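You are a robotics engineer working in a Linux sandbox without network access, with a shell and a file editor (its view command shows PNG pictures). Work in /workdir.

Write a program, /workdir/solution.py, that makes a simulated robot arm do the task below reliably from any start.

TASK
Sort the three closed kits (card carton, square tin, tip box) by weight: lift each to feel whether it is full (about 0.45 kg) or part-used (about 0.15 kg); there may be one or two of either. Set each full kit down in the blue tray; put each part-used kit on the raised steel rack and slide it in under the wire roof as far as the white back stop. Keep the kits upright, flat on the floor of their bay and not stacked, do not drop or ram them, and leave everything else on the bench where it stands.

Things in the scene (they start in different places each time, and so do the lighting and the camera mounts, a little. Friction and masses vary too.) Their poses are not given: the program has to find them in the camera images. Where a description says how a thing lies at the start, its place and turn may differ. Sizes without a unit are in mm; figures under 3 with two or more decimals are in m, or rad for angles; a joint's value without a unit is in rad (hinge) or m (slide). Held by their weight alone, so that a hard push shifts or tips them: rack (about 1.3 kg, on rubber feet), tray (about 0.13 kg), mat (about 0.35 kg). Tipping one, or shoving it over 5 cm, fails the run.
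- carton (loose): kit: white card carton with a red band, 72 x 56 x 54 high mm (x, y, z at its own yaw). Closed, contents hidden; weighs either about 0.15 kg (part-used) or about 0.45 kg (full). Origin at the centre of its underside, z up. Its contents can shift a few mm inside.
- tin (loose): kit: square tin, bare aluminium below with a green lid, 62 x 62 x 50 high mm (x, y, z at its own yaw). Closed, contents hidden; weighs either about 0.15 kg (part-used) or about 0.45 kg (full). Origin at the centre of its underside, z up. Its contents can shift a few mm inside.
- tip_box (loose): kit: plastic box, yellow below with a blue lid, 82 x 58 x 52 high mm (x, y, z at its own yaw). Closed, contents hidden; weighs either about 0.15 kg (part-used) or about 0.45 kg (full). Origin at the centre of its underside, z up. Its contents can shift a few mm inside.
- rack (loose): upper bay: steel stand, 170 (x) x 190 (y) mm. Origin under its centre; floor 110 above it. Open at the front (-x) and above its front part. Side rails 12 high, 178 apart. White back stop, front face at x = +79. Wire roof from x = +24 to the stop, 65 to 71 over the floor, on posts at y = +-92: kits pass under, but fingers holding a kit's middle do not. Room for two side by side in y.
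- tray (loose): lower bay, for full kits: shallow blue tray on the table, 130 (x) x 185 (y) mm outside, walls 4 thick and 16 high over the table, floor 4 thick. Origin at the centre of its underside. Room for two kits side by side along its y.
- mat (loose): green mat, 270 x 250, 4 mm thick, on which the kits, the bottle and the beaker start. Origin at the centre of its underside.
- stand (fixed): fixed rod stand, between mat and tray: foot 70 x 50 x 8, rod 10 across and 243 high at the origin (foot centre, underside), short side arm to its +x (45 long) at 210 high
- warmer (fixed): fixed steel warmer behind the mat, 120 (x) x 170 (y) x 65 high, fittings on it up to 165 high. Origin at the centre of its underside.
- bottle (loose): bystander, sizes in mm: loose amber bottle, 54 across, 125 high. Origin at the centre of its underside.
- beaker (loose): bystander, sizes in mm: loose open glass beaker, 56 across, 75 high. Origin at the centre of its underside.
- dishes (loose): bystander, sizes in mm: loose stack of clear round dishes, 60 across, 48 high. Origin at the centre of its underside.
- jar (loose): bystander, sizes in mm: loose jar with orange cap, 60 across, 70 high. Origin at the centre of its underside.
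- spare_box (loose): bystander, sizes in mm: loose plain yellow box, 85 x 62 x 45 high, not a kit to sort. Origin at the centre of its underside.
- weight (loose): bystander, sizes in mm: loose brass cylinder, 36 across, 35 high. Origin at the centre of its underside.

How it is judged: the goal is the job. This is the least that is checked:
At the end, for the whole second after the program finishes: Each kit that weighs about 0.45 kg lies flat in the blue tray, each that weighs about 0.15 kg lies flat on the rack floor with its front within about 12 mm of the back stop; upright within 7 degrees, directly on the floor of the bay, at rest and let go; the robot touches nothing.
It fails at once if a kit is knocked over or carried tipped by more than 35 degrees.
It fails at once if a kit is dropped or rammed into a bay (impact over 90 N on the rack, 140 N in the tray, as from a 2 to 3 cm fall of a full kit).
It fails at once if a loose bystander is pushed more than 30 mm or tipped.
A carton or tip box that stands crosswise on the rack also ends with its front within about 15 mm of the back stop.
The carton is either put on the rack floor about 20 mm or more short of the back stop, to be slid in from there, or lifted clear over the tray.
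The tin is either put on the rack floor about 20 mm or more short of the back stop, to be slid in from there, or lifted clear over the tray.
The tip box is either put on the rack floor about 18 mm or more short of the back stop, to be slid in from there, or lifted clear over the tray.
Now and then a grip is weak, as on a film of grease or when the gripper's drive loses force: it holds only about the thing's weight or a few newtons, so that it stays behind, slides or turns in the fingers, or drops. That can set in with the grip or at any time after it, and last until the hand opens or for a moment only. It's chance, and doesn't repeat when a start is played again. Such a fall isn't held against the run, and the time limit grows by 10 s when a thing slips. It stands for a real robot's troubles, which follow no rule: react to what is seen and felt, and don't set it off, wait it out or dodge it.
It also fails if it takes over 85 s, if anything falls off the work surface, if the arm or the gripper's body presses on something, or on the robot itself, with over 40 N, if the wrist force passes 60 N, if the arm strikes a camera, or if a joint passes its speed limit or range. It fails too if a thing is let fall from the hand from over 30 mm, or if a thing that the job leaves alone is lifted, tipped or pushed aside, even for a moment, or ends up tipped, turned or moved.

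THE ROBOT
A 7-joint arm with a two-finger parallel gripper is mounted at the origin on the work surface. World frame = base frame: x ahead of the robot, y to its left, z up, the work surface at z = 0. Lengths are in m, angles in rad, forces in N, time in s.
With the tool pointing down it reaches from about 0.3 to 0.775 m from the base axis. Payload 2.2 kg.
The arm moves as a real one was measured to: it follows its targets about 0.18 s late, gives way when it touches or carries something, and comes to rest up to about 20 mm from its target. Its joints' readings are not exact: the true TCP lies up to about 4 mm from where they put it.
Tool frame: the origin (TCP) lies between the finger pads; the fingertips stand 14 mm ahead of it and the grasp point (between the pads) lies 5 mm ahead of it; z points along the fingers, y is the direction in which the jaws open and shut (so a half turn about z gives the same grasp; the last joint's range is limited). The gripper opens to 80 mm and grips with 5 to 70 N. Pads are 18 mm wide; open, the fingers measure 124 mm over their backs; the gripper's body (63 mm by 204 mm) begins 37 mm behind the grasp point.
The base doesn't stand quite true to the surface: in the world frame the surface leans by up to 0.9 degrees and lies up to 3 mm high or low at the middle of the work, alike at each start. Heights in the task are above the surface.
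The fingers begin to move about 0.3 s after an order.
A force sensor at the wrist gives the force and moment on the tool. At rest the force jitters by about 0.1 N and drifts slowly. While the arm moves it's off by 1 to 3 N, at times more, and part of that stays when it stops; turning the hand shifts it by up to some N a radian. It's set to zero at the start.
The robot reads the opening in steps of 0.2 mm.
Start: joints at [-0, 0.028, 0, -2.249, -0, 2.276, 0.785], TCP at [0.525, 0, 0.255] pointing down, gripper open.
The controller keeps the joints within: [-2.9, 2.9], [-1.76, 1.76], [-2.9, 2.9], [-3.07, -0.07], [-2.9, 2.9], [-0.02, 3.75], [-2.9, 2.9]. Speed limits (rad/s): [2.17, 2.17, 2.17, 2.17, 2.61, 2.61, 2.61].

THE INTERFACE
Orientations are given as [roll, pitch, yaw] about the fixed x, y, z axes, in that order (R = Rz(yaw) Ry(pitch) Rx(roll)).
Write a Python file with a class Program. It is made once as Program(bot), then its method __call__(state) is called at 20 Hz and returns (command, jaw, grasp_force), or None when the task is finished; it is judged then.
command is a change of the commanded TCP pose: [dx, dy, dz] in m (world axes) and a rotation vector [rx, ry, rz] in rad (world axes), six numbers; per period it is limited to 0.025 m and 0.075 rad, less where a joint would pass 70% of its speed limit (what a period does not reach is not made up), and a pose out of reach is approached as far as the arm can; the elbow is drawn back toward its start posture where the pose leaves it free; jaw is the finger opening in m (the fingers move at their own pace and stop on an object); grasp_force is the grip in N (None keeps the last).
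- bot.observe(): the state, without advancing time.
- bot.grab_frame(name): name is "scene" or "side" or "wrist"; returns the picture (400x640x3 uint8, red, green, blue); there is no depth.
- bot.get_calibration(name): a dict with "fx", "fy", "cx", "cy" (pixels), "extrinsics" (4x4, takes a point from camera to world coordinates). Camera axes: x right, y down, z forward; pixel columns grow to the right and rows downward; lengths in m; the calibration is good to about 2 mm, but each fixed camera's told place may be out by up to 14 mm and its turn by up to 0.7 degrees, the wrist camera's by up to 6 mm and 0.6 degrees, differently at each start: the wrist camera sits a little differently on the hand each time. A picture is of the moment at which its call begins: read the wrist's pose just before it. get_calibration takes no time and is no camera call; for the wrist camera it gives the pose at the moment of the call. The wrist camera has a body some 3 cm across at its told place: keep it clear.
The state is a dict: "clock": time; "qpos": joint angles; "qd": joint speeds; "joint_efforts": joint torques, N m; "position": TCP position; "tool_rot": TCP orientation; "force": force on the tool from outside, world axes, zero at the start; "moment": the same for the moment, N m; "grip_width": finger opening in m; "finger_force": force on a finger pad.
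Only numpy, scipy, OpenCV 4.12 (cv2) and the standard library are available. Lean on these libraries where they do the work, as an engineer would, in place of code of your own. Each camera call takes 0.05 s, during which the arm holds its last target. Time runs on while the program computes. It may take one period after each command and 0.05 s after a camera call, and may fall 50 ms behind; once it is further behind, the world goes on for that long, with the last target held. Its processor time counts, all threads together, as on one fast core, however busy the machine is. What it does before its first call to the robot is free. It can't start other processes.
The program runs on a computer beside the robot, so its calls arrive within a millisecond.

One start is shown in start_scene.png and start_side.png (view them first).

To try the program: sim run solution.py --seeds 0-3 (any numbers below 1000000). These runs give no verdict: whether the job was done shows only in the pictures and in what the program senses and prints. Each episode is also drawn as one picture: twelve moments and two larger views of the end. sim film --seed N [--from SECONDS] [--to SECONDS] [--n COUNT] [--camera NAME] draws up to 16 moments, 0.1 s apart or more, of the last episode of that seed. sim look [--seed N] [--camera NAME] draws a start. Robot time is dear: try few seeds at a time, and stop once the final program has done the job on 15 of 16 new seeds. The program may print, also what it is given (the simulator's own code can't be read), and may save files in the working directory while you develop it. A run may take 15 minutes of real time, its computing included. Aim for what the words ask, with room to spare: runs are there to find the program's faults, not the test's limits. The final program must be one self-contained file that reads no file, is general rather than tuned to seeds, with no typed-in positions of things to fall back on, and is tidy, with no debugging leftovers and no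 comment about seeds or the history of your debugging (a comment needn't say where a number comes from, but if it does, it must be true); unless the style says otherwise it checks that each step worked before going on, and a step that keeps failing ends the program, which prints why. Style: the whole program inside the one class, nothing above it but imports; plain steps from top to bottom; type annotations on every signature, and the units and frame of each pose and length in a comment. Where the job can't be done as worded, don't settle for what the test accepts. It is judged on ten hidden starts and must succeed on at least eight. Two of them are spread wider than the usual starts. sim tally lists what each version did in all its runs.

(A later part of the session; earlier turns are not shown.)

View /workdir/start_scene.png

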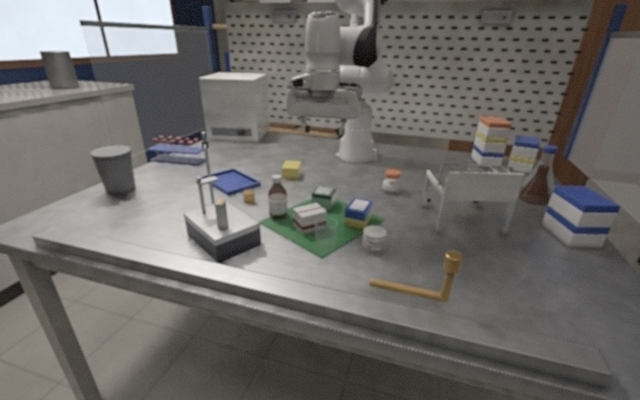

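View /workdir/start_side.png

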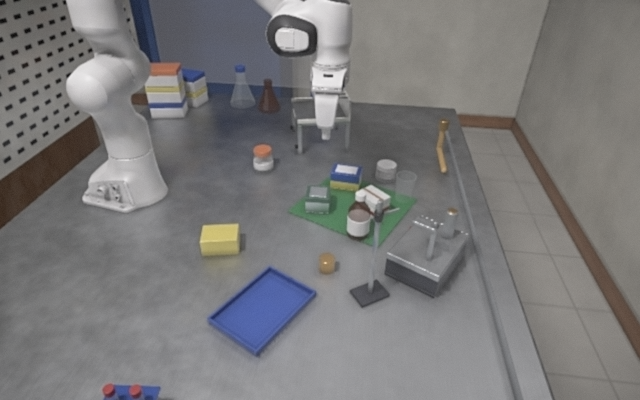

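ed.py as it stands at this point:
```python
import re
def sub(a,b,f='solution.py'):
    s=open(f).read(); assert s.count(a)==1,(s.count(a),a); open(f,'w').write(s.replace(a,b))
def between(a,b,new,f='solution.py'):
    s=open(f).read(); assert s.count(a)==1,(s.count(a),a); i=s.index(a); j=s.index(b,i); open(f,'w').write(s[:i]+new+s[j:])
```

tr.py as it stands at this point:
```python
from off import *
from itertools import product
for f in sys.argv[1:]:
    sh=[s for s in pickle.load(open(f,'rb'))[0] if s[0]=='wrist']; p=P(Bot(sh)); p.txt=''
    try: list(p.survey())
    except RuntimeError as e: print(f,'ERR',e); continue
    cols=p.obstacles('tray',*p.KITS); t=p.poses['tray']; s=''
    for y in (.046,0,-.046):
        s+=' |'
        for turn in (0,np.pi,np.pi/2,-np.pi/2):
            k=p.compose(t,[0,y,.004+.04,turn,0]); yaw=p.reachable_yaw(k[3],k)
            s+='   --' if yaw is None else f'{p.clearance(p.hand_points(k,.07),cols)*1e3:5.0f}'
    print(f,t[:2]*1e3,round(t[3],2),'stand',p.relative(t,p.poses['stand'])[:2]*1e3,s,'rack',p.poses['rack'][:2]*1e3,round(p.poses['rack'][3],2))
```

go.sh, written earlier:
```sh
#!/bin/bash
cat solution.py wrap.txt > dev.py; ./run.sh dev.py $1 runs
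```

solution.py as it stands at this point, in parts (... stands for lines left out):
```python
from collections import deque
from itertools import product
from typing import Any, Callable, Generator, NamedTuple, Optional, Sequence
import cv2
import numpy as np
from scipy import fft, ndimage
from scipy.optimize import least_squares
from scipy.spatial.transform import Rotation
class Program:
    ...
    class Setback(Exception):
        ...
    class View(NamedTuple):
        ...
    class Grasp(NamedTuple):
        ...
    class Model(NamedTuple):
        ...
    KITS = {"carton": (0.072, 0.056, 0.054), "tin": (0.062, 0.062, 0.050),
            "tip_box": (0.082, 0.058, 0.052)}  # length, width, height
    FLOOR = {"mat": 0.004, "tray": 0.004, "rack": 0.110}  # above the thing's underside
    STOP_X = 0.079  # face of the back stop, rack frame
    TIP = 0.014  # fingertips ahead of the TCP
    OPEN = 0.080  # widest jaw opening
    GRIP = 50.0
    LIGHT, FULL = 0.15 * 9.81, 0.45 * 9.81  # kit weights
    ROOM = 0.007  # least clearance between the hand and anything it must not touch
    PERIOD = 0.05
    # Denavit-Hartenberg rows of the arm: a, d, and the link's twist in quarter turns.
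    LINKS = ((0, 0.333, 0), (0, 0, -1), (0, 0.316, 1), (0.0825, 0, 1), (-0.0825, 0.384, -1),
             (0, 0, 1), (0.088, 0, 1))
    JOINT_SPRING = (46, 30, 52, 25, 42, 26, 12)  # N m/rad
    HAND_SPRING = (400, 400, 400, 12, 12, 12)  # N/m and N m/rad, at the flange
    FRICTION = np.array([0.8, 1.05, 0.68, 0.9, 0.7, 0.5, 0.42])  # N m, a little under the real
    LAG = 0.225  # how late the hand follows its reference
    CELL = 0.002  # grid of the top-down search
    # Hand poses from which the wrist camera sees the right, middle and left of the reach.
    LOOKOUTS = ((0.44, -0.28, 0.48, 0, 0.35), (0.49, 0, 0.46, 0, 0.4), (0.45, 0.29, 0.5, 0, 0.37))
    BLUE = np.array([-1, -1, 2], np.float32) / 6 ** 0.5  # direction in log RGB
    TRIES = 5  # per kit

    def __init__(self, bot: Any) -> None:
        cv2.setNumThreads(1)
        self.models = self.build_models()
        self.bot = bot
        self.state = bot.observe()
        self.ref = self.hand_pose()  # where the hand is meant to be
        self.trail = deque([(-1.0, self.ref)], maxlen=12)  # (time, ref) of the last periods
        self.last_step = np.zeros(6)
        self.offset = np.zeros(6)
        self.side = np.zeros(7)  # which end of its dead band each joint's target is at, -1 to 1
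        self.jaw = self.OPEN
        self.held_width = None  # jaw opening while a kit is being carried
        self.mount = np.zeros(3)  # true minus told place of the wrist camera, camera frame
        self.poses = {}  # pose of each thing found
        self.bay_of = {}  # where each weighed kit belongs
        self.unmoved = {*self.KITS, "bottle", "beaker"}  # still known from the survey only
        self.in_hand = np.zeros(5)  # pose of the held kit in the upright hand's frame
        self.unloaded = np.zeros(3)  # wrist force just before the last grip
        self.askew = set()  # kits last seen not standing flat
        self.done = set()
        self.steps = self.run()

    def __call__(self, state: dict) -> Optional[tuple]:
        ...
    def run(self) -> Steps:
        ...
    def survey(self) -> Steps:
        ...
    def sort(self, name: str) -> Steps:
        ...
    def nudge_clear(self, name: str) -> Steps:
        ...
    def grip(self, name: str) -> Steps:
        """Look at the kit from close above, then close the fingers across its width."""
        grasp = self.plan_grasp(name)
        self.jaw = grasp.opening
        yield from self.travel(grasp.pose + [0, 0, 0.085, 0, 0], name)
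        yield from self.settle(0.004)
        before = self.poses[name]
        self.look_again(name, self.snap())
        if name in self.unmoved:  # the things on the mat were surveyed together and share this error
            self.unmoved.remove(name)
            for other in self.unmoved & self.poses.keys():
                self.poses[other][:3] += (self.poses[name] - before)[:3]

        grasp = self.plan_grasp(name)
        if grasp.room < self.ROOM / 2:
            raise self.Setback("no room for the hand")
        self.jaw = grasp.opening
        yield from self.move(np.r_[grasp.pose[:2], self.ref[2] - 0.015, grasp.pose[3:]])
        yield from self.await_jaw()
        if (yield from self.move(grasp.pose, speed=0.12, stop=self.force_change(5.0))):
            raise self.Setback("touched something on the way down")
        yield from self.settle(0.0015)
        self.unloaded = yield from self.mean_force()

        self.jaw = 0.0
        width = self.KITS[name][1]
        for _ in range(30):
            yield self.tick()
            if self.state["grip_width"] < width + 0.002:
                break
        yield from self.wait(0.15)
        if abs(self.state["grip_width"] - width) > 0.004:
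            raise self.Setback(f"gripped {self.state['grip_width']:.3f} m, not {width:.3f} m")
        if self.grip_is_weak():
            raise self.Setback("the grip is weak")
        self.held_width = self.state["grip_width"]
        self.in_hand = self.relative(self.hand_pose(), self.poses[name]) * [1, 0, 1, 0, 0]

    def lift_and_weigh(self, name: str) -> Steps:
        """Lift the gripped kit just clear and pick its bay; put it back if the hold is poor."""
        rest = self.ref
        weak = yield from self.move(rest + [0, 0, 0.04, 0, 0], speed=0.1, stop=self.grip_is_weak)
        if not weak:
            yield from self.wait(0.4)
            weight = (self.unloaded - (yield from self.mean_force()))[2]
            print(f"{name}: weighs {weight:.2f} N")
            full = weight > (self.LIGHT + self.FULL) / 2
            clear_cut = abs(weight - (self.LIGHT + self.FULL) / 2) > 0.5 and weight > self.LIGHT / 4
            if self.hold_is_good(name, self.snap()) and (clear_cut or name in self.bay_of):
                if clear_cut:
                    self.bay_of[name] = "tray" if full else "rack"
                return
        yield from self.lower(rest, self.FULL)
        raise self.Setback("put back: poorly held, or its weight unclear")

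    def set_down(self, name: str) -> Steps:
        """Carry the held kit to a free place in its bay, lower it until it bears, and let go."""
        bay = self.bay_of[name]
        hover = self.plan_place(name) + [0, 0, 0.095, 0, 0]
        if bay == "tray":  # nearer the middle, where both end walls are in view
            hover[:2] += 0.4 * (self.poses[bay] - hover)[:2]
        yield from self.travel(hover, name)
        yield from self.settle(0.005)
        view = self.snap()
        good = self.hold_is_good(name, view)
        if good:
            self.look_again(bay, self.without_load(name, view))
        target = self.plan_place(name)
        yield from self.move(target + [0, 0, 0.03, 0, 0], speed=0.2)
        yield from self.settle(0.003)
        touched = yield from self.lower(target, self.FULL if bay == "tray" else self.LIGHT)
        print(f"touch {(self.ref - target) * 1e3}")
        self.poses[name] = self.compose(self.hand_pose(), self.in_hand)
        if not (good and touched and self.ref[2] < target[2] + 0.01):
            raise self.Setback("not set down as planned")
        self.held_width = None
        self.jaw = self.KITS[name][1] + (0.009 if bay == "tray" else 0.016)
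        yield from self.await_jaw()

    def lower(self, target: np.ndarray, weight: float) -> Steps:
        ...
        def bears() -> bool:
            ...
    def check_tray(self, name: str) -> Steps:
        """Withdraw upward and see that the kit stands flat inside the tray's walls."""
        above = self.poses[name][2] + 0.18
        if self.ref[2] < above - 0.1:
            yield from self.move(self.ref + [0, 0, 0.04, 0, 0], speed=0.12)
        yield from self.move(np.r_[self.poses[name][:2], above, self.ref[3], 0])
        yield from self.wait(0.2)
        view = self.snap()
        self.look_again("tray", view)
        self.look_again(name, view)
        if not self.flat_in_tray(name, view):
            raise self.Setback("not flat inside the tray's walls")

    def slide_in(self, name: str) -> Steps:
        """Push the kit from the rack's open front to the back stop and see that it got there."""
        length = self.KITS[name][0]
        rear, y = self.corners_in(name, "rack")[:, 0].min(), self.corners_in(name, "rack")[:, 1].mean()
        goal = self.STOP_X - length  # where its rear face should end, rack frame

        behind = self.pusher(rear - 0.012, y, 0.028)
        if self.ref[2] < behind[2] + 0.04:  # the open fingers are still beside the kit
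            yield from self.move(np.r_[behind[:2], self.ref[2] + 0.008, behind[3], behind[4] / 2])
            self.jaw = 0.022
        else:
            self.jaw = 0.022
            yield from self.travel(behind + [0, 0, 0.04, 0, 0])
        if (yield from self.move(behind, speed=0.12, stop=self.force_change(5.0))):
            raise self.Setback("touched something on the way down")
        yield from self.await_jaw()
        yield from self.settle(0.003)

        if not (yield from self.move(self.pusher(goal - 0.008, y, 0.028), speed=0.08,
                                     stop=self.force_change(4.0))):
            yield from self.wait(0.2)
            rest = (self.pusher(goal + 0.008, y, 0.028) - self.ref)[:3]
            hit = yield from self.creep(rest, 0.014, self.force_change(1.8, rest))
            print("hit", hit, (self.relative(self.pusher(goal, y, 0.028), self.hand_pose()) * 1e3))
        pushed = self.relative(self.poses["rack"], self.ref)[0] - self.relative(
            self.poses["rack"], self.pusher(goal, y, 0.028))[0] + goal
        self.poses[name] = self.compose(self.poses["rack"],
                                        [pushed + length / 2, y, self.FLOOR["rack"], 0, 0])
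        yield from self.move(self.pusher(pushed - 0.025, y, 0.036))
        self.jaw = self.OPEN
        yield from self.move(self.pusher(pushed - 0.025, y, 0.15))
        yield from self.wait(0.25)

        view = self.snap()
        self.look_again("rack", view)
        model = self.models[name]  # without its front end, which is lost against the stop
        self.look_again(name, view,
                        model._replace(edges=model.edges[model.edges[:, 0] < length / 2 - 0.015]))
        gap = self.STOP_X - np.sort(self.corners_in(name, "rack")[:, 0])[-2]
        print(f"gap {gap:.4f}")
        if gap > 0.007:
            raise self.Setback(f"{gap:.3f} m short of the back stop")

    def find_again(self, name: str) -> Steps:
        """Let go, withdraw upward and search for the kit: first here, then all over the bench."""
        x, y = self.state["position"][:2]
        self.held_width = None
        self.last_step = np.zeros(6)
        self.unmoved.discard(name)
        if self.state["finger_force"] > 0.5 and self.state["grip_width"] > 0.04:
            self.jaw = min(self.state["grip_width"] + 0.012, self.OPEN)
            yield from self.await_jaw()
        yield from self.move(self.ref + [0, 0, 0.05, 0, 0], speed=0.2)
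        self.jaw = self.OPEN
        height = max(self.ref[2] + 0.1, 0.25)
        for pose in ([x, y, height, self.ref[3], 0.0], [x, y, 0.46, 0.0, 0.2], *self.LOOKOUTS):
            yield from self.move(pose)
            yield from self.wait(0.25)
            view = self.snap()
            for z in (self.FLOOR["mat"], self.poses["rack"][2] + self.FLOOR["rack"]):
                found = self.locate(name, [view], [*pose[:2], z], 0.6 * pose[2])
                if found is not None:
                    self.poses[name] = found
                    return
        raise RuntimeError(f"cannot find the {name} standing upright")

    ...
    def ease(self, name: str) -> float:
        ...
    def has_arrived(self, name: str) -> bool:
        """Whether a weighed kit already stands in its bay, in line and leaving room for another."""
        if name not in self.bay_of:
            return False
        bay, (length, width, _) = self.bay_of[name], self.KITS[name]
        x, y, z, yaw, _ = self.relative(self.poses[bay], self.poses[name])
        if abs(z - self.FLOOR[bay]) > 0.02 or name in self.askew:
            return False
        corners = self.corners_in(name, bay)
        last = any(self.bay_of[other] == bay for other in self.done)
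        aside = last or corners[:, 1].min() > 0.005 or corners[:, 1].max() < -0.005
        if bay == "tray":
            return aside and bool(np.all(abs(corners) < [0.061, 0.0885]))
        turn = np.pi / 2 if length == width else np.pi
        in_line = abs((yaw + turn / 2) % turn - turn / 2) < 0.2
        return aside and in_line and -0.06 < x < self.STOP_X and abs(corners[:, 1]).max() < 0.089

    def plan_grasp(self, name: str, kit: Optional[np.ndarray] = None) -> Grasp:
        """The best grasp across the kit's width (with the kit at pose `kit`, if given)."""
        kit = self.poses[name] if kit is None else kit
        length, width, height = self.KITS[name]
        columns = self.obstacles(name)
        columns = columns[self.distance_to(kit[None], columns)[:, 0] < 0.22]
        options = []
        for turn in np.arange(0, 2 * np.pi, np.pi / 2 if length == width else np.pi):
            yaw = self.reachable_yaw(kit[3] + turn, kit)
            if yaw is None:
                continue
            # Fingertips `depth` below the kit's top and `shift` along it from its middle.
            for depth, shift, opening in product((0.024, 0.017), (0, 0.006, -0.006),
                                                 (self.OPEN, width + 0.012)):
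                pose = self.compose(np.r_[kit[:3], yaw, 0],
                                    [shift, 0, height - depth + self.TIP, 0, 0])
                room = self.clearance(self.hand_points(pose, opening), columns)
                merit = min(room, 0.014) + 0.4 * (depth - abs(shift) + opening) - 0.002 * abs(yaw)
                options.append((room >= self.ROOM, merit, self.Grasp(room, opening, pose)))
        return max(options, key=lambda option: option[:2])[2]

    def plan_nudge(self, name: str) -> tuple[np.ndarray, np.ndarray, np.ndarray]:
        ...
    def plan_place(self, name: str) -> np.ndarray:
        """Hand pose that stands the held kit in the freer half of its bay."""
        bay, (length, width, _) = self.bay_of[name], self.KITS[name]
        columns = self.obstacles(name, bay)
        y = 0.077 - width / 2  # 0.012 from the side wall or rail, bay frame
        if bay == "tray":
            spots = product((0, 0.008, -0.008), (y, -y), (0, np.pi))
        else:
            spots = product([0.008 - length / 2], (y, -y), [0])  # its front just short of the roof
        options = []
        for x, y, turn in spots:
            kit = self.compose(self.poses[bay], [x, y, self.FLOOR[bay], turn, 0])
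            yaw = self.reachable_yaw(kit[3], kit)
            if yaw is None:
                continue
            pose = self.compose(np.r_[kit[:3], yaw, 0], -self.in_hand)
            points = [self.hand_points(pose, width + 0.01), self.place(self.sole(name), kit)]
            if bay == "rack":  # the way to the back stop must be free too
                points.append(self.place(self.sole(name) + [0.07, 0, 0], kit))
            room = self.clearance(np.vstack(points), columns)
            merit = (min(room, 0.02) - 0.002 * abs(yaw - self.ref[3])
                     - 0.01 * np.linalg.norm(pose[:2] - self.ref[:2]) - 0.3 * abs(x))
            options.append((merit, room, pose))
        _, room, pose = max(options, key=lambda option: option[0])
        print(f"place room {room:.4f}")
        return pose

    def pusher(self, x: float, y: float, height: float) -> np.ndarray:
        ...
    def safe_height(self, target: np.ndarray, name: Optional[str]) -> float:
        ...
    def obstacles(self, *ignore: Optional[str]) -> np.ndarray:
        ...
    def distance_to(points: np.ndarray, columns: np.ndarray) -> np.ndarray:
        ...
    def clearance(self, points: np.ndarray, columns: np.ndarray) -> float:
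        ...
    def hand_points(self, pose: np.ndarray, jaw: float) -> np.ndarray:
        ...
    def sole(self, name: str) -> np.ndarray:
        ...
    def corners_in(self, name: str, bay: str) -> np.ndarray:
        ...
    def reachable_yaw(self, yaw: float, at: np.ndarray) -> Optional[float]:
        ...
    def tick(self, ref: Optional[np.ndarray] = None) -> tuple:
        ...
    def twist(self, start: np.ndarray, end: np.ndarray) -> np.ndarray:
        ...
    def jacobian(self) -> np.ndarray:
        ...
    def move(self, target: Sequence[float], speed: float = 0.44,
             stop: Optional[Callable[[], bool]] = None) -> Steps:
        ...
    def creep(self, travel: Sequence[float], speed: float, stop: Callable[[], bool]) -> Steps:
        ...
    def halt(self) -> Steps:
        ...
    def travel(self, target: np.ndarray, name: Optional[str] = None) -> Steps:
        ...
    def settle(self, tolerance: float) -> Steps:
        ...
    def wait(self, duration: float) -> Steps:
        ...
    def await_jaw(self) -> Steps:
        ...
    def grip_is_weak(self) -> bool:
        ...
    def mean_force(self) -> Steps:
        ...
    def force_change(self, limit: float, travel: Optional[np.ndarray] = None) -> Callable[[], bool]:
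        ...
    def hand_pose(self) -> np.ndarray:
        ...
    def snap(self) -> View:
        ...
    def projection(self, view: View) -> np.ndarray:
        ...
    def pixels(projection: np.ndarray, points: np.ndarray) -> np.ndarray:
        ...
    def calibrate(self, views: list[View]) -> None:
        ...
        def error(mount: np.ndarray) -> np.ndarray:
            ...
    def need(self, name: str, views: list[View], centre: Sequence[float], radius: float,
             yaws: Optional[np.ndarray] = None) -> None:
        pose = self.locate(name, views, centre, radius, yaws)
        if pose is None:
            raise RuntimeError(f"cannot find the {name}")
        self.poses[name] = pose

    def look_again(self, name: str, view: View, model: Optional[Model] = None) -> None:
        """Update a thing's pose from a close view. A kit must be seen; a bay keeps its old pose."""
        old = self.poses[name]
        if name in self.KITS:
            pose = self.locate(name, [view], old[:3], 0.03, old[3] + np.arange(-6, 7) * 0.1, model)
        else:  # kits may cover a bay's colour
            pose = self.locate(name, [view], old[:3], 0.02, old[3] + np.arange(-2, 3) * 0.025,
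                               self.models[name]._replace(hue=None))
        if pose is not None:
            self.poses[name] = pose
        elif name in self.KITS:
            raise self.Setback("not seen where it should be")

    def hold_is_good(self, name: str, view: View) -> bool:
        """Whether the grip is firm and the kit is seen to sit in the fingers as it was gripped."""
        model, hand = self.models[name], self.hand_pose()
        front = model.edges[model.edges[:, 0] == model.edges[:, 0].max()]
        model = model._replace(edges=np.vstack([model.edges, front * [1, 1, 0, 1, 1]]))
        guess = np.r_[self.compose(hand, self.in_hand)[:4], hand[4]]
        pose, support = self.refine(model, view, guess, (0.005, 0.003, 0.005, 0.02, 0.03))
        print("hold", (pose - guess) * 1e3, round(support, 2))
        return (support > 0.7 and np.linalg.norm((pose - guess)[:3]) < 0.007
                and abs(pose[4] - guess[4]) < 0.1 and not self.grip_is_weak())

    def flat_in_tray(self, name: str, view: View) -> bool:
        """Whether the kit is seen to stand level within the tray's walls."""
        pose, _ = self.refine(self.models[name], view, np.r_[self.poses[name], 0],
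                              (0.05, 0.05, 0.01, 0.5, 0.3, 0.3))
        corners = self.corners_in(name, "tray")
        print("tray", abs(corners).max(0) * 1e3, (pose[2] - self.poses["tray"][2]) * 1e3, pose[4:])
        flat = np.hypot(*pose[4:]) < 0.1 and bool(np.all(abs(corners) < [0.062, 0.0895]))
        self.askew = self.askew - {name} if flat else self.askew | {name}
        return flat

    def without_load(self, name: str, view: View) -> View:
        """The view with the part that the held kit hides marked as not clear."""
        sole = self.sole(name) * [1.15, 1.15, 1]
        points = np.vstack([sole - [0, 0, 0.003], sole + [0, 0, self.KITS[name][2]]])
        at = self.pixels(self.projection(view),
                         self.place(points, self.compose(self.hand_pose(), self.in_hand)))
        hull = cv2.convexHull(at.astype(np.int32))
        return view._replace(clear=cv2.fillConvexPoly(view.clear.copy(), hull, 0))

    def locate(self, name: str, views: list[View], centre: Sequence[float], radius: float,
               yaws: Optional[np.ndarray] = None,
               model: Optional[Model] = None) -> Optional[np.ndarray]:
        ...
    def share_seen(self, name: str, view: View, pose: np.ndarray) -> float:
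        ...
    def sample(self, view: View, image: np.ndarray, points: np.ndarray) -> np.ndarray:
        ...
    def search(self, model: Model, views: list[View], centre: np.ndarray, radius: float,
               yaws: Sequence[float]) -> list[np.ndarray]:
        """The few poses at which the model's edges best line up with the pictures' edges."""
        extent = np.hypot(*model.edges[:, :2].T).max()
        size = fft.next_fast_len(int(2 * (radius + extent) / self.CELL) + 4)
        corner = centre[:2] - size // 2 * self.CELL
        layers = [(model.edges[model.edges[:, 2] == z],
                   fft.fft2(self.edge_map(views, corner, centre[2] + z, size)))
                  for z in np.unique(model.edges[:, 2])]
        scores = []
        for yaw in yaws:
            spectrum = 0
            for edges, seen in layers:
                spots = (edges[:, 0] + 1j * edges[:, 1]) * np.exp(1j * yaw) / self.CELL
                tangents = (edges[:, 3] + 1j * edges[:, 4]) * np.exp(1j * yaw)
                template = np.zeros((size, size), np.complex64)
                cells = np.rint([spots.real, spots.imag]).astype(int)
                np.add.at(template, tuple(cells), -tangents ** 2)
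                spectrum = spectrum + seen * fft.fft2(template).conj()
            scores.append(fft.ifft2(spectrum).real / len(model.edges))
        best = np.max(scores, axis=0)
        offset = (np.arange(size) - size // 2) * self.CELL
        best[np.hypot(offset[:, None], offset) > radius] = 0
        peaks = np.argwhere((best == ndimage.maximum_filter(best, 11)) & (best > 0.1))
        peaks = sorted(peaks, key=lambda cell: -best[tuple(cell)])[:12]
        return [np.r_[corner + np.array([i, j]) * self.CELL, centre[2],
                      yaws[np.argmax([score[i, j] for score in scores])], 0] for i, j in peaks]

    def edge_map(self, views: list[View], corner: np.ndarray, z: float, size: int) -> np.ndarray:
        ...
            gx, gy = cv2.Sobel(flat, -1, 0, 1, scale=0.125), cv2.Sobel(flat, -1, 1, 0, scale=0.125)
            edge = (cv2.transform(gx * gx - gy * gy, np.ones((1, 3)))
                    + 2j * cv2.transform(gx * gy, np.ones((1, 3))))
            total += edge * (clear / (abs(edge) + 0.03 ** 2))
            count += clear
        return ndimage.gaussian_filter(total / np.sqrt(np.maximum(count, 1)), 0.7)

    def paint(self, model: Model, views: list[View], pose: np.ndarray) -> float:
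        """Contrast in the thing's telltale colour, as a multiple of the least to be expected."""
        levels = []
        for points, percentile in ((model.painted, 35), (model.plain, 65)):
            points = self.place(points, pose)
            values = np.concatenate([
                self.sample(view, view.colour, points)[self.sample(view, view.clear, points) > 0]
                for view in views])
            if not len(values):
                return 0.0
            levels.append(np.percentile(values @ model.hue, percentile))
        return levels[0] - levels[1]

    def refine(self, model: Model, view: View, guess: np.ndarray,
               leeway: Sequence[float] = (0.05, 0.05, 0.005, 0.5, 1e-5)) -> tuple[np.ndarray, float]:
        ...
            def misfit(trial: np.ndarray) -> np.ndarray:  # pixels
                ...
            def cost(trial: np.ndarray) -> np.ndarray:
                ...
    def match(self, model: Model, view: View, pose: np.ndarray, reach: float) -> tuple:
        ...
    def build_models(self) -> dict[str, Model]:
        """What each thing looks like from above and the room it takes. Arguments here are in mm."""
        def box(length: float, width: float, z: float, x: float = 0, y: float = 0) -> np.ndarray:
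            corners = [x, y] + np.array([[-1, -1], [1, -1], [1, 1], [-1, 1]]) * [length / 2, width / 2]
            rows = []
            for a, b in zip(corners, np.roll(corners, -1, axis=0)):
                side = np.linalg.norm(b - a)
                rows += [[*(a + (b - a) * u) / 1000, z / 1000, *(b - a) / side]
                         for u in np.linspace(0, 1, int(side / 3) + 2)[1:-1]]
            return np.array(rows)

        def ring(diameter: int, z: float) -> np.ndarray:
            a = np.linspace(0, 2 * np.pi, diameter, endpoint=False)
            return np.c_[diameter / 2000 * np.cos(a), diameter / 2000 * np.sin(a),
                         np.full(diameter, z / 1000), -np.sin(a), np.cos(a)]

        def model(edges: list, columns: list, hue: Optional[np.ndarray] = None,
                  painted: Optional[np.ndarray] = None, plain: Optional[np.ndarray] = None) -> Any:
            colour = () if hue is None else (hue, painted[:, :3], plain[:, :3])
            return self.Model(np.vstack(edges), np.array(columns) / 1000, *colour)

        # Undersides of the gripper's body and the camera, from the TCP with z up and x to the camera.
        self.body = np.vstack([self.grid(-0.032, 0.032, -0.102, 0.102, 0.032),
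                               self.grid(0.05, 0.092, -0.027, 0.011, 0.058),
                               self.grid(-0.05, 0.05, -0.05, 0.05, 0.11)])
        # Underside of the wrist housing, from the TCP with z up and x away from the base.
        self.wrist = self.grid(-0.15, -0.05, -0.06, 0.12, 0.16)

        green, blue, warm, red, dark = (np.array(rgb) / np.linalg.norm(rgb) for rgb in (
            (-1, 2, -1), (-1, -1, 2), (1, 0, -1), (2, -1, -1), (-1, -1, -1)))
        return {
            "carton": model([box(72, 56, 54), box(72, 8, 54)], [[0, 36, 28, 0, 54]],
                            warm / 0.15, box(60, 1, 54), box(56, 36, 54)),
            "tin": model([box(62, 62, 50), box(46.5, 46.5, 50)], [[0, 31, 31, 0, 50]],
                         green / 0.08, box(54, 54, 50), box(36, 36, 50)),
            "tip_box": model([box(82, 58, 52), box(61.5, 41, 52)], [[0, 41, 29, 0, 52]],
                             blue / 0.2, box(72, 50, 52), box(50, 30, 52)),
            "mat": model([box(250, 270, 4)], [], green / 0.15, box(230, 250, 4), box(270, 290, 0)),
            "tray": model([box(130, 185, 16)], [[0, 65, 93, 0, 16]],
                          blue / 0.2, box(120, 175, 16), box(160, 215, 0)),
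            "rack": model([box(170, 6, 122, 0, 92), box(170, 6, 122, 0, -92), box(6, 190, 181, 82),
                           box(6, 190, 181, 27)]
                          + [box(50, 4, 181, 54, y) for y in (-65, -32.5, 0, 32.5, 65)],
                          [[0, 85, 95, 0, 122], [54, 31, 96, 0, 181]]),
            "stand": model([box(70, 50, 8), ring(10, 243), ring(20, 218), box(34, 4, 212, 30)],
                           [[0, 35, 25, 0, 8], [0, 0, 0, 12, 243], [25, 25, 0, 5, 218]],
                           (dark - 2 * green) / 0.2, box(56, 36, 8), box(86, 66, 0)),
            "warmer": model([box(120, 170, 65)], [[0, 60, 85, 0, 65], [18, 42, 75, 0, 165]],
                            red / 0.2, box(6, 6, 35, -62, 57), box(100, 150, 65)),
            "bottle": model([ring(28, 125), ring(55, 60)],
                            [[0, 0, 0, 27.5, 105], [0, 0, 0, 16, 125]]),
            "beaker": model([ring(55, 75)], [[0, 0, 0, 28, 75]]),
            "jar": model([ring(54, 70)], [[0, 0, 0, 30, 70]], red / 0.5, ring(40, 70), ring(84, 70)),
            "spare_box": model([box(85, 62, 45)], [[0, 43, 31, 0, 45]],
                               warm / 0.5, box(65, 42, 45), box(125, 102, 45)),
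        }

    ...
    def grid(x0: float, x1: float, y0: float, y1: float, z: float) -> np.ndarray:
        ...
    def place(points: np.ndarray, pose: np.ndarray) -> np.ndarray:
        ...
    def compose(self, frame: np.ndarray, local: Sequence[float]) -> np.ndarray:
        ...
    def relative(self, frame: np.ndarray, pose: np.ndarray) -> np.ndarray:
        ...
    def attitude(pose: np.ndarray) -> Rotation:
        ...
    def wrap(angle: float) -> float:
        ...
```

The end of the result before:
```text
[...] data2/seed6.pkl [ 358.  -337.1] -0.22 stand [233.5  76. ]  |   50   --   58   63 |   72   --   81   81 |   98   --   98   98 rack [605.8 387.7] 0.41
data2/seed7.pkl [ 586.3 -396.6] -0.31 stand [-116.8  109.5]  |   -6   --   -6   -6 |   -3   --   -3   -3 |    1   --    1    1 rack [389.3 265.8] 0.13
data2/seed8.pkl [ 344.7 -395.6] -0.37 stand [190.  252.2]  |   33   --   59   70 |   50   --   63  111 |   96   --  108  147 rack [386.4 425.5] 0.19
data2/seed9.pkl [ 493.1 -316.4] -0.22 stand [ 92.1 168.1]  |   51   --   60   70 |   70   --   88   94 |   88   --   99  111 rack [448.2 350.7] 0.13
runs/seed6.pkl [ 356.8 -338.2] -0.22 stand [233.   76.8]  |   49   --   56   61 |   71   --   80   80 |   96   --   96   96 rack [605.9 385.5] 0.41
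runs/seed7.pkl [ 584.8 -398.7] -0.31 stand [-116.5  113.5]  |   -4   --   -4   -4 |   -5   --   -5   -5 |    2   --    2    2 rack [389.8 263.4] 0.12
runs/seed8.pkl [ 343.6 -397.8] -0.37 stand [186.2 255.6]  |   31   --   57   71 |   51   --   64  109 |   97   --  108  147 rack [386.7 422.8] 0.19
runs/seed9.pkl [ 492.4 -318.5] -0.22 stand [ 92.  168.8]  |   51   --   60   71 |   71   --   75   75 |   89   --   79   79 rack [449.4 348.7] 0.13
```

```bash
cd /workdir && cat > e1.py <<'E'
from ed import *
# finer grid for close looks
sub('''    CELL = 0.002  # grid of the top-down search
''','')
between('''        extent = np.hypot(*model.edges[:, :2].T).max()''','''    def paint(''','''        cell = 0.001 if radius < 0.05 else 0.002  # a close look must resolve the roof's wires
        extent = np.hypot(*model.edges[:, :2].T).max()
        size = fft.next_fast_len(int(2 * (radius + extent) / cell) + 4)
        corner = centre - [size // 2 * cell, size // 2 * cell, 0]
        layers = [(model.edges[model.edges[:, 2] == z],
                   fft.fft2(self.edge_map(views, corner + [0, 0, z], cell, size)))
                  for z in np.unique(model.edges[:, 2])]
        scores = []
        for yaw in yaws:
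            spectrum = 0
            for edges, seen in layers:
                spots = (edges[:, 0] + 1j * edges[:, 1]) * np.exp(1j * yaw) / cell
                tangents = (edges[:, 3] + 1j * edges[:, 4]) * np.exp(1j * yaw)
                template = np.zeros((size, size), np.complex64)
                cells = np.rint([spots.real, spots.imag]).astype(int)
                np.add.at(template, tuple(cells), -tangents ** 2)
                spectrum = spectrum + seen * fft.fft2(template).conj()
            scores.append(fft.ifft2(spectrum).real / len(model.edges))
        best = np.max(scores, axis=0)
        offset = (np.arange(size) - size // 2) * cell
        best[np.hypot(offset[:, None], offset) > radius] = 0
        peaks = np.argwhere((best == ndimage.maximum_filter(best, 11)) & (best > 0.1))
        peaks = sorted(peaks, key=lambda peak: -best[tuple(peak)])[:12]
        return [np.r_[corner + [i * cell, j * cell, 0],
                      yaws[np.argmax([score[i, j] for score in scores])], 0] for i, j in peaks]

    def edge_map(self, views: list[View], corner: np.ndarray, cell: float, size: int) -> np.ndarray:
        """Edges on a level world plane, as strength * exp(2i * angle of the normal).

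        Entry [i, j] lies at corner + [i, j, 0] * cell.
        """
        total, count = np.zeros((size, size), np.complex64), np.zeros((size, size), np.float32)
        plane = np.c_[[0, cell, 0, 0], [cell, 0, 0, 0], [*corner, 1]]
        for view in views:
            warp = (self.projection(view) @ plane, (size, size), None,
                    cv2.INTER_LINEAR | cv2.WARP_INVERSE_MAP)
            flat = cv2.warpPerspective(view.colour, *warp, cv2.BORDER_REPLICATE)
            clear = cv2.warpPerspective(view.clear, *warp)
            gx, gy = cv2.Sobel(flat, -1, 0, 1, scale=0.125), cv2.Sobel(flat, -1, 1, 0, scale=0.125)
            edge = (cv2.transform(gx * gx - gy * gy, np.ones((1, 3)))
                    + 2j * cv2.transform(gx * gy, np.ones((1, 3))))
            total += edge * (clear / (abs(edge) + 0.03 ** 2))
            count += clear
        return ndimage.gaussian_filter(total / np.sqrt(np.maximum(count, 1)), 0.7)

''')
between('''    def look_again(''','''    def hold_is_good(''','''    def sight_kit(self, name: str, view: View, radius: float = 0.03,
                  model: Optional[Model] = None) -> bool:
        """Update a kit's pose from a close view; False if it is not within `radius` of the old."""
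        old = self.poses[name]
        pose = self.locate(name, [view], old[:3], radius, old[3] + np.arange(-6, 7) * 0.1, model)
        if pose is not None:
            self.poses[name] = pose
        return pose is not None

    def sight_bay(self, bay: str, view: View) -> None:
        """Update the pose of a bay and of the kits done in it, if the close view shows it."""
        old = self.poses[bay]
        pose = self.locate(bay, [view], old[:3], 0.02, old[3] + np.arange(-2, 3) * 0.025,
                           self.models[bay]._replace(hue=None))  # kits may cover its colour
        if pose is not None:
            self.poses[bay] = pose
            for name in self.done:
                if self.bay_of[name] == bay:
                    self.poses[name] = self.compose(pose, self.relative(old, self.poses[name]))

''')
between('''    def flat_in_tray(''','''    def without_load(''','''    def stands_flat(self, name: str, view: View) -> bool:
        """Whether the kit's top is seen to be level; the answer is kept in `askew`."""
        pose, support = self.refine(self.models[name], view, np.r_[self.poses[name], 0],
                                    (0.05, 0.05, 0.01, 0.5, 0.3, 0.3))
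        print("flat", pose[4:] * 1e3, round(support, 2))  # DBG
        flat = np.hypot(*pose[4:]) < 0.1
        self.askew = self.askew - {name} if flat else self.askew | {name}
        return flat

''')
sub('''        print("hold", (pose - guess) * 1e3, round(support, 2))
        return (support > 0.7 and np.linalg.norm((pose - guess)[:3]) < 0.007
                and abs(pose[4] - guess[4]) < 0.1 and not self.grip_is_weak())''','''        print("hold", (pose - guess) * 1e3, round(support, 2))  # DBG
        return (support > 0.7 and np.linalg.norm((pose - guess)[:3]) < 0.009
                and abs(pose[4] - guess[4]) < 0.13 and not self.grip_is_weak())''')
sub('''        self.look_again(name, self.snap())
        if name in self.unmoved:''','''        if not self.sight_kit(name, self.snap()):
            raise self.Setback("not seen where it should be")
        if name in self.unmoved:''')
between('''        rest = self.ref
        weak = yield''','''        if not weak:''','''        front = self.corners_in(name, "rack")[:, 0].max()
        if self.poses[name][2] > self.FLOOR["rack"] / 2 and front > 0.014:  # from under the roof
            back = self.compose(self.poses["rack"], [0.008 - front, 0, 0.004, 0, 0])
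            yield from self.move(self.ref + back - self.poses["rack"] * [1, 1, 1, 1, 0], speed=0.08)
        rest = self.ref
        weak = yield from self.move(rest + [0, 0, 0.04, 0, 0], speed=0.1, stop=self.grip_is_weak)
''')
between('''        hover = self.plan_place(name) + [0''','''        target = self.plan_place(name)''','''        hover = self.plan_place(name) + [0, 0, 0.095, 0, 0]
        side = self.relative(self.poses[bay], hover)
        middle = self.compose(self.poses[bay], side * [1, 0, 1, 1, 1])  # sees both ends of the bay
        middle[3] = hover[3]
        if self.clearance(self.hand_points(middle, self.OPEN), self.obstacles(name)) > 0.02:
            hover = middle
        yield from self.travel(hover, name)
        yield from self.settle(0.005)
        view = self.snap()
        good = self.hold_is_good(name, view)
        self.sight_bay(bay, self.without_load(name, view))
''')
sub('''        print(f"touch {(self.ref - target) * 1e3}")''','''        print(f"touch {(self.ref - target) * 1e3}")  # DBG''')
between('''        self.look_again("tray", view)''','''    def slide_in(''','''        self.sight_bay("tray", view)
        if not (self.sight_kit(name, view) and self.stands_flat(name, view)
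                and self.inside_tray(name)):
            raise self.Setback("not seen flat inside the tray's walls")
        print("tray", abs(self.corners_in(name, "tray")).max(0) * 1e3)  # DBG

''')
between('''        rear, y = self.corners_in(name, "rack")''','''        goal =''','''        corners = self.corners_in(name, "rack")
        rear, y = corners[:, 0].min(), corners[:, 1].mean()
''')
between('''        if not (yield from self.move(self.pusher(goal - 0.008''','''    def find_again(''','''        at_stop = self.pusher(goal, y, 0.028)
        felt = yield from self.move(self.pusher(goal - 0.008, y, 0.028), speed=0.08,
                                    stop=self.force_change(4.0))
        if not felt:
            yield from self.wait(0.2)
            rest = (self.pusher(goal + 0.008, y, 0.028) - self.ref)[:3]
            felt = yield from self.creep(rest, 0.014, self.force_change(1.8, rest))
        gap = self.relative(self.ref, at_stop)[0]  # as far as the hand can tell
        print("hit", felt, gap * 1e3)  # DBG
        self.poses[name] = self.compose(self.poses["rack"],
                                        [goal - gap + length / 2, y, self.FLOOR["rack"], 0, 0])
        yield from self.move(self.pusher(goal - gap - 0.025, y, 0.036))
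        self.jaw = self.OPEN
        yield from self.move(self.pusher(goal - gap - 0.025, y, 0.15))
        yield from self.wait(0.25)

        view = self.snap()
        self.sight_bay("rack", view)
        model = self.models[name]  # without its front end, which is lost against the stop
        model = model._replace(edges=model.edges[model.edges[:, 0] < length / 2 - 0.015])
        if self.sight_kit(name, view, 0.014, model):
            gap = self.STOP_X - np.sort(self.corners_in(name, "rack")[:, 0])[-2]
            print(f"gap {gap:.4f}", self.relative(self.poses["rack"], self.poses[name]) * 1e3)  # DBG
        elif not felt:
            raise self.Setback("neither seen nor felt at the back stop")
        if gap > 0.007:
            raise self.Setback(f"{gap:.3f} m short of the back stop")

''')
sub('''                    self.poses[name] = found
''','''                    self.poses[name] = found
                    self.stands_flat(name, view)
''')
sub('''            return aside and bool(np.all(abs(corners) < [0.061, 0.0885]))''','''            return aside and self.inside_tray(name)''')
sub('''    def plan_grasp(self''','''    def inside_tray(self, name: str) -> bool:
        """Whether all of the kit's corners are within the tray's walls."""
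        return bool(np.all(abs(self.corners_in(name, "tray")) < [0.062, 0.0895]))

    def plan_grasp(self''')
sub('''            spots = product((0, 0.008, -0.008), (y, -y), (0, np.pi))''','''            spots = product(np.linspace(-1, 1, 5) * (0.051 - length / 2), (y, -y), (0, np.pi))''')
sub('''        print(f"place room {room:.4f}")''','''        print(f"place room {room:.4f}")  # DBG''')
between('''        # Undersides of the gripper's body''','''        green, blue''','')
sub('''        self.models = self.build_models()
''','''        self.models = self.build_models()
        # Undersides of the gripper's body and the camera, from the TCP: z up, x to the camera.
        self.body = np.vstack([self.grid(-0.032, 0.032, -0.102, 0.102, 0.032),
                               self.grid(0.05, 0.092, -0.027, 0.011, 0.058),
                               self.grid(-0.05, 0.05, -0.05, 0.05, 0.11)])
        # Underside of the wrist's round housing, from the TCP: z up, x away from the base.
        self.wrist = np.array([[-0.088 + 0.052 * np.sin(a), y, 0.21 - 0.052 * np.cos(a)]
                               for a in np.linspace(-1.6, 1.6, 13)
                               for y in np.linspace(-0.06, 0.13, 14)])
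''')
E
python3 e1.py && grep -n "look_again\|CELL" solution.py; OMP_NUM_THREADS=1 python3 tr.py data2/seed7.pkl; ./go.sh 15-18
```

```text
data2/seed7.pkl [ 586.3 -396.6] -0.31 stand [-116.8  109.5]  |   -6   --   -6   -6 |   -3   --   -3   -3 |   13   --   13   13 rack [389.3 265.8] 0.13
seed 15: ran (51.27 s, 0.97 s of it while the program computed)
  peaks (forces smoothed over 0.04 s; joint_speed as a share of its limit): {'wrist_N': 11.16, 'joint_speed': 0.39}
    carton: weighs 4.97 N
    hold [ -1.58  -0.02  -0.85   3.11 -19.36] 1.0
    place room 0.0691
    hold [ -1.56   0.11  -0.73   3.99 -19.06] 1.0
    place room 0.0910
    touch [1.74 1.09 1.51 0.   0.  ]
    flat [-137.55  -47.23] 0.99
    carton: not seen flat inside the tray's walls
    flat [-83.24  13.27] 1.0
    flat [-116.17  -48.76] 0.99
    carton: not seen flat inside the tray's walls
    flat [-97.17 -25.31] 1.0
    carton: weighs 5.31 N
    hold [ -3.14   0.68  -3.13  -3.27 -24.76] 1.0
    place room 0.0900
    hold [ -2.95   0.64  -3.21  -4.37 -25.89] 1.0
    place room 0.0902
    touch [ 0.09 -0.27  4.09  0.    0.  ]
    flat [-137.05   -9.09] 0.99
    carton: not seen flat inside the tray's walls
    flat [-107.62  -24.46] 1.0
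    carton: weighs 5.29 N
    hold [ -2.9    0.61  -3.41  -2.86 -24.83] 1.0
    place room 0.0905
    hold [ -2.67   0.5   -3.34  -3.52 -25.77] 1.0
    place room 0.0902
    touch [ 0.05 -0.28  4.4   0.    0.  ]
    flat [-138.46  -37.28] 0.98
    carton: not seen flat inside the tray's walls
    flat [-110.78   19.86] 1.0
    carton: weighs 5.18 N
    hold [ -3.02   0.65  -2.64  -2.52 -25.46] 1.0
    place room 0.0905
    hold [ -2.81   0.55  -2.79  -2.48 -25.03] 1.0
    place room 0.0901
    touch [-0.77  0.42 10.    0.    0.  ]
    flat [-133.42  -21.76] 0.99
    carton: not seen flat inside the tray's walls
    stopped: the carton failed 5 times
seed 16: ran (64.33 s, 1.32 s of it while the program computed)
  peaks (forces smoothed over 0.04 s; joint_speed as a share of its limit): {'wrist_N': 6.43, 'joint_speed': 0.71}
    carton: weighs 4.41 N
    hold [-1.66 -0.02 -1.78 -5.49 -9.62] 1.0
    place room 0.0192
    hold [ -1.62   0.38  -1.35  -3.75 -11.95] 1.0
    place room 0.0691
    touch [0.45 0.5  2.43 0.   0.  ]
    flat [  4.33 -16.67] 1.0
    tray [36.56 78.85]
    carton: in the tray at 17.6 s
    tin: weighs 1.29 N
    hold [  0.1   -0.24   5.77   1.18 -29.49] 0.95
    place room 0.0802
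    hold [ -0.37  -0.05   4.61   8.08 -19.76] 0.91
    place room 0.1159
    touch [ 0.2  -1.11  1.99  0.    0.  ]
    hit True 1.6898690574456807
    gap -0.0003 [ 48.35  38.11 110.53   0.6    0.  ]
    tin: in the rack at 35.8 s
    tip_box: no room for the hand
    flat [ 17.18 -37.53] 0.97
    tip_box: weighs 1.53 N
    hold [ 0.85  0.56 -0.35 -4.25  4.1 ] 1.0
    place room 0.0235
    hold [ 0.74  0.33 -0.01 -4.16 -7.77] 1.0
    place room 0.0235
    touch [-0.38  0.91  0.77  0.    0.  ]
    hit True -0.8228566033503326
    gap -0.0009 [ 39.08 -53.28 112.11   5.65  -0.  ]
    tip_box: in the rack at 63.0 s
seed 17: ran (57.16 s, 1.21 s of it while the program computed)
  peaks (forces smoothed over 0.04 s; joint_speed as a share of its limit): {'wrist_N': 7.08, 'joint_speed': 0.66}
    carton: weighs 1.72 N
    hold [-1.12 -0.11 -0.94 -4.3  -7.32] 1.0
    place room 0.0912
    hold [-1.64 -0.23 -1.4  -1.05 -2.84] 1.0
    place room 0.0952
    touch [ 0.97 -1.42  2.7   0.    0.  ]
    hit True -0.507224199184314
    gap 0.0018 [ 41.33 -55.67 111.45  -3.75  -0.  ]
    carton: in the rack at 20.6 s
    tin: weighs 1.82 N
    hold [  1.47   0.     3.39  -5.53 -14.6 ] 1.0
    place room 0.0158
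    hold [  1.32   0.05   3.57  -1.83 -18.96] 1.0
    place room 0.0158
    touch [ 0.37 -0.05  2.93  0.    0.  ]
    hit True 2.8528282384248516
    gap 0.0006 [ 47.49  43.73 112.57  -3.71   0.  ]
    tin: in the rack at 36.5 s
    tip_box: weighs 4.49 N
    hold [-0.75 -0.39  0.59  4.33  6.62] 1.0
    place room 0.0300
    hold [-1.14  0.38  0.69 -3.85  0.5 ] 1.0
    place room 0.1032
    touch [1.13 0.97 0.76 0.   0.  ]
    flat [3.26 3.1 ] 1.0
    tray [43.   79.79]
    tip_box: in the tray at 55.8 s
seed 18: ran (57.23 s, 1.02 s of it while the program computed)
  peaks (forces smoothed over 0.04 s; joint_speed as a share of its limit): {'wrist_N': 6.04, 'joint_speed': 0.7}
    tin: weighs 4.62 N
    hold [ 1.31 -0.01  5.2  -0.74 -6.78] 1.0
    place room 0.0688
    hold [  1.19  -0.25   5.14  -2.61 -11.66] 1.0
    place room 0.1170
    touch [ 1.31  1.98 -2.07  0.    0.  ]
    flat [-31.98  -5.27] 1.0
    tray [31.15 77.35]
    tin: in the tray at 16.8 s
    tip_box: weighs 1.49 N
    hold [1.54 0.45 1.28 0.47 7.56] 1.0
    place room 0.0629
    hold [1.16 0.56 1.25 0.13 5.27] 1.0
    place room 0.1197
    touch [ 1.27 -0.67 -0.08  0.    0.  ]
    hit True 3.0397713111191424
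    gap 0.0005 [ 37.59  41.25 112.85  -4.41  -0.  ]
    tip_box: in the rack at 32.9 s
    carton: put back: poorly held, or its weight unclear
    flat [10.61 -1.88] 1.0
    carton: weighs 1.30 N
    hold [-1.68  1.16 -0.5  -3.21 -7.63] 1.0
    place room 0.0146
    hold [ -2.18  -0.79  -0.59  -1.9  -10.28] 1.0
    place room 0.0146
    touch [-0.85  0.69  0.93  0.    0.  ]
    hit True -1.198076783692066
    gap 0.0016 [ 41.58 -53.22 114.4    5.2   -0.  ]
    carton: in the rack at 55.9 s
4 run
```

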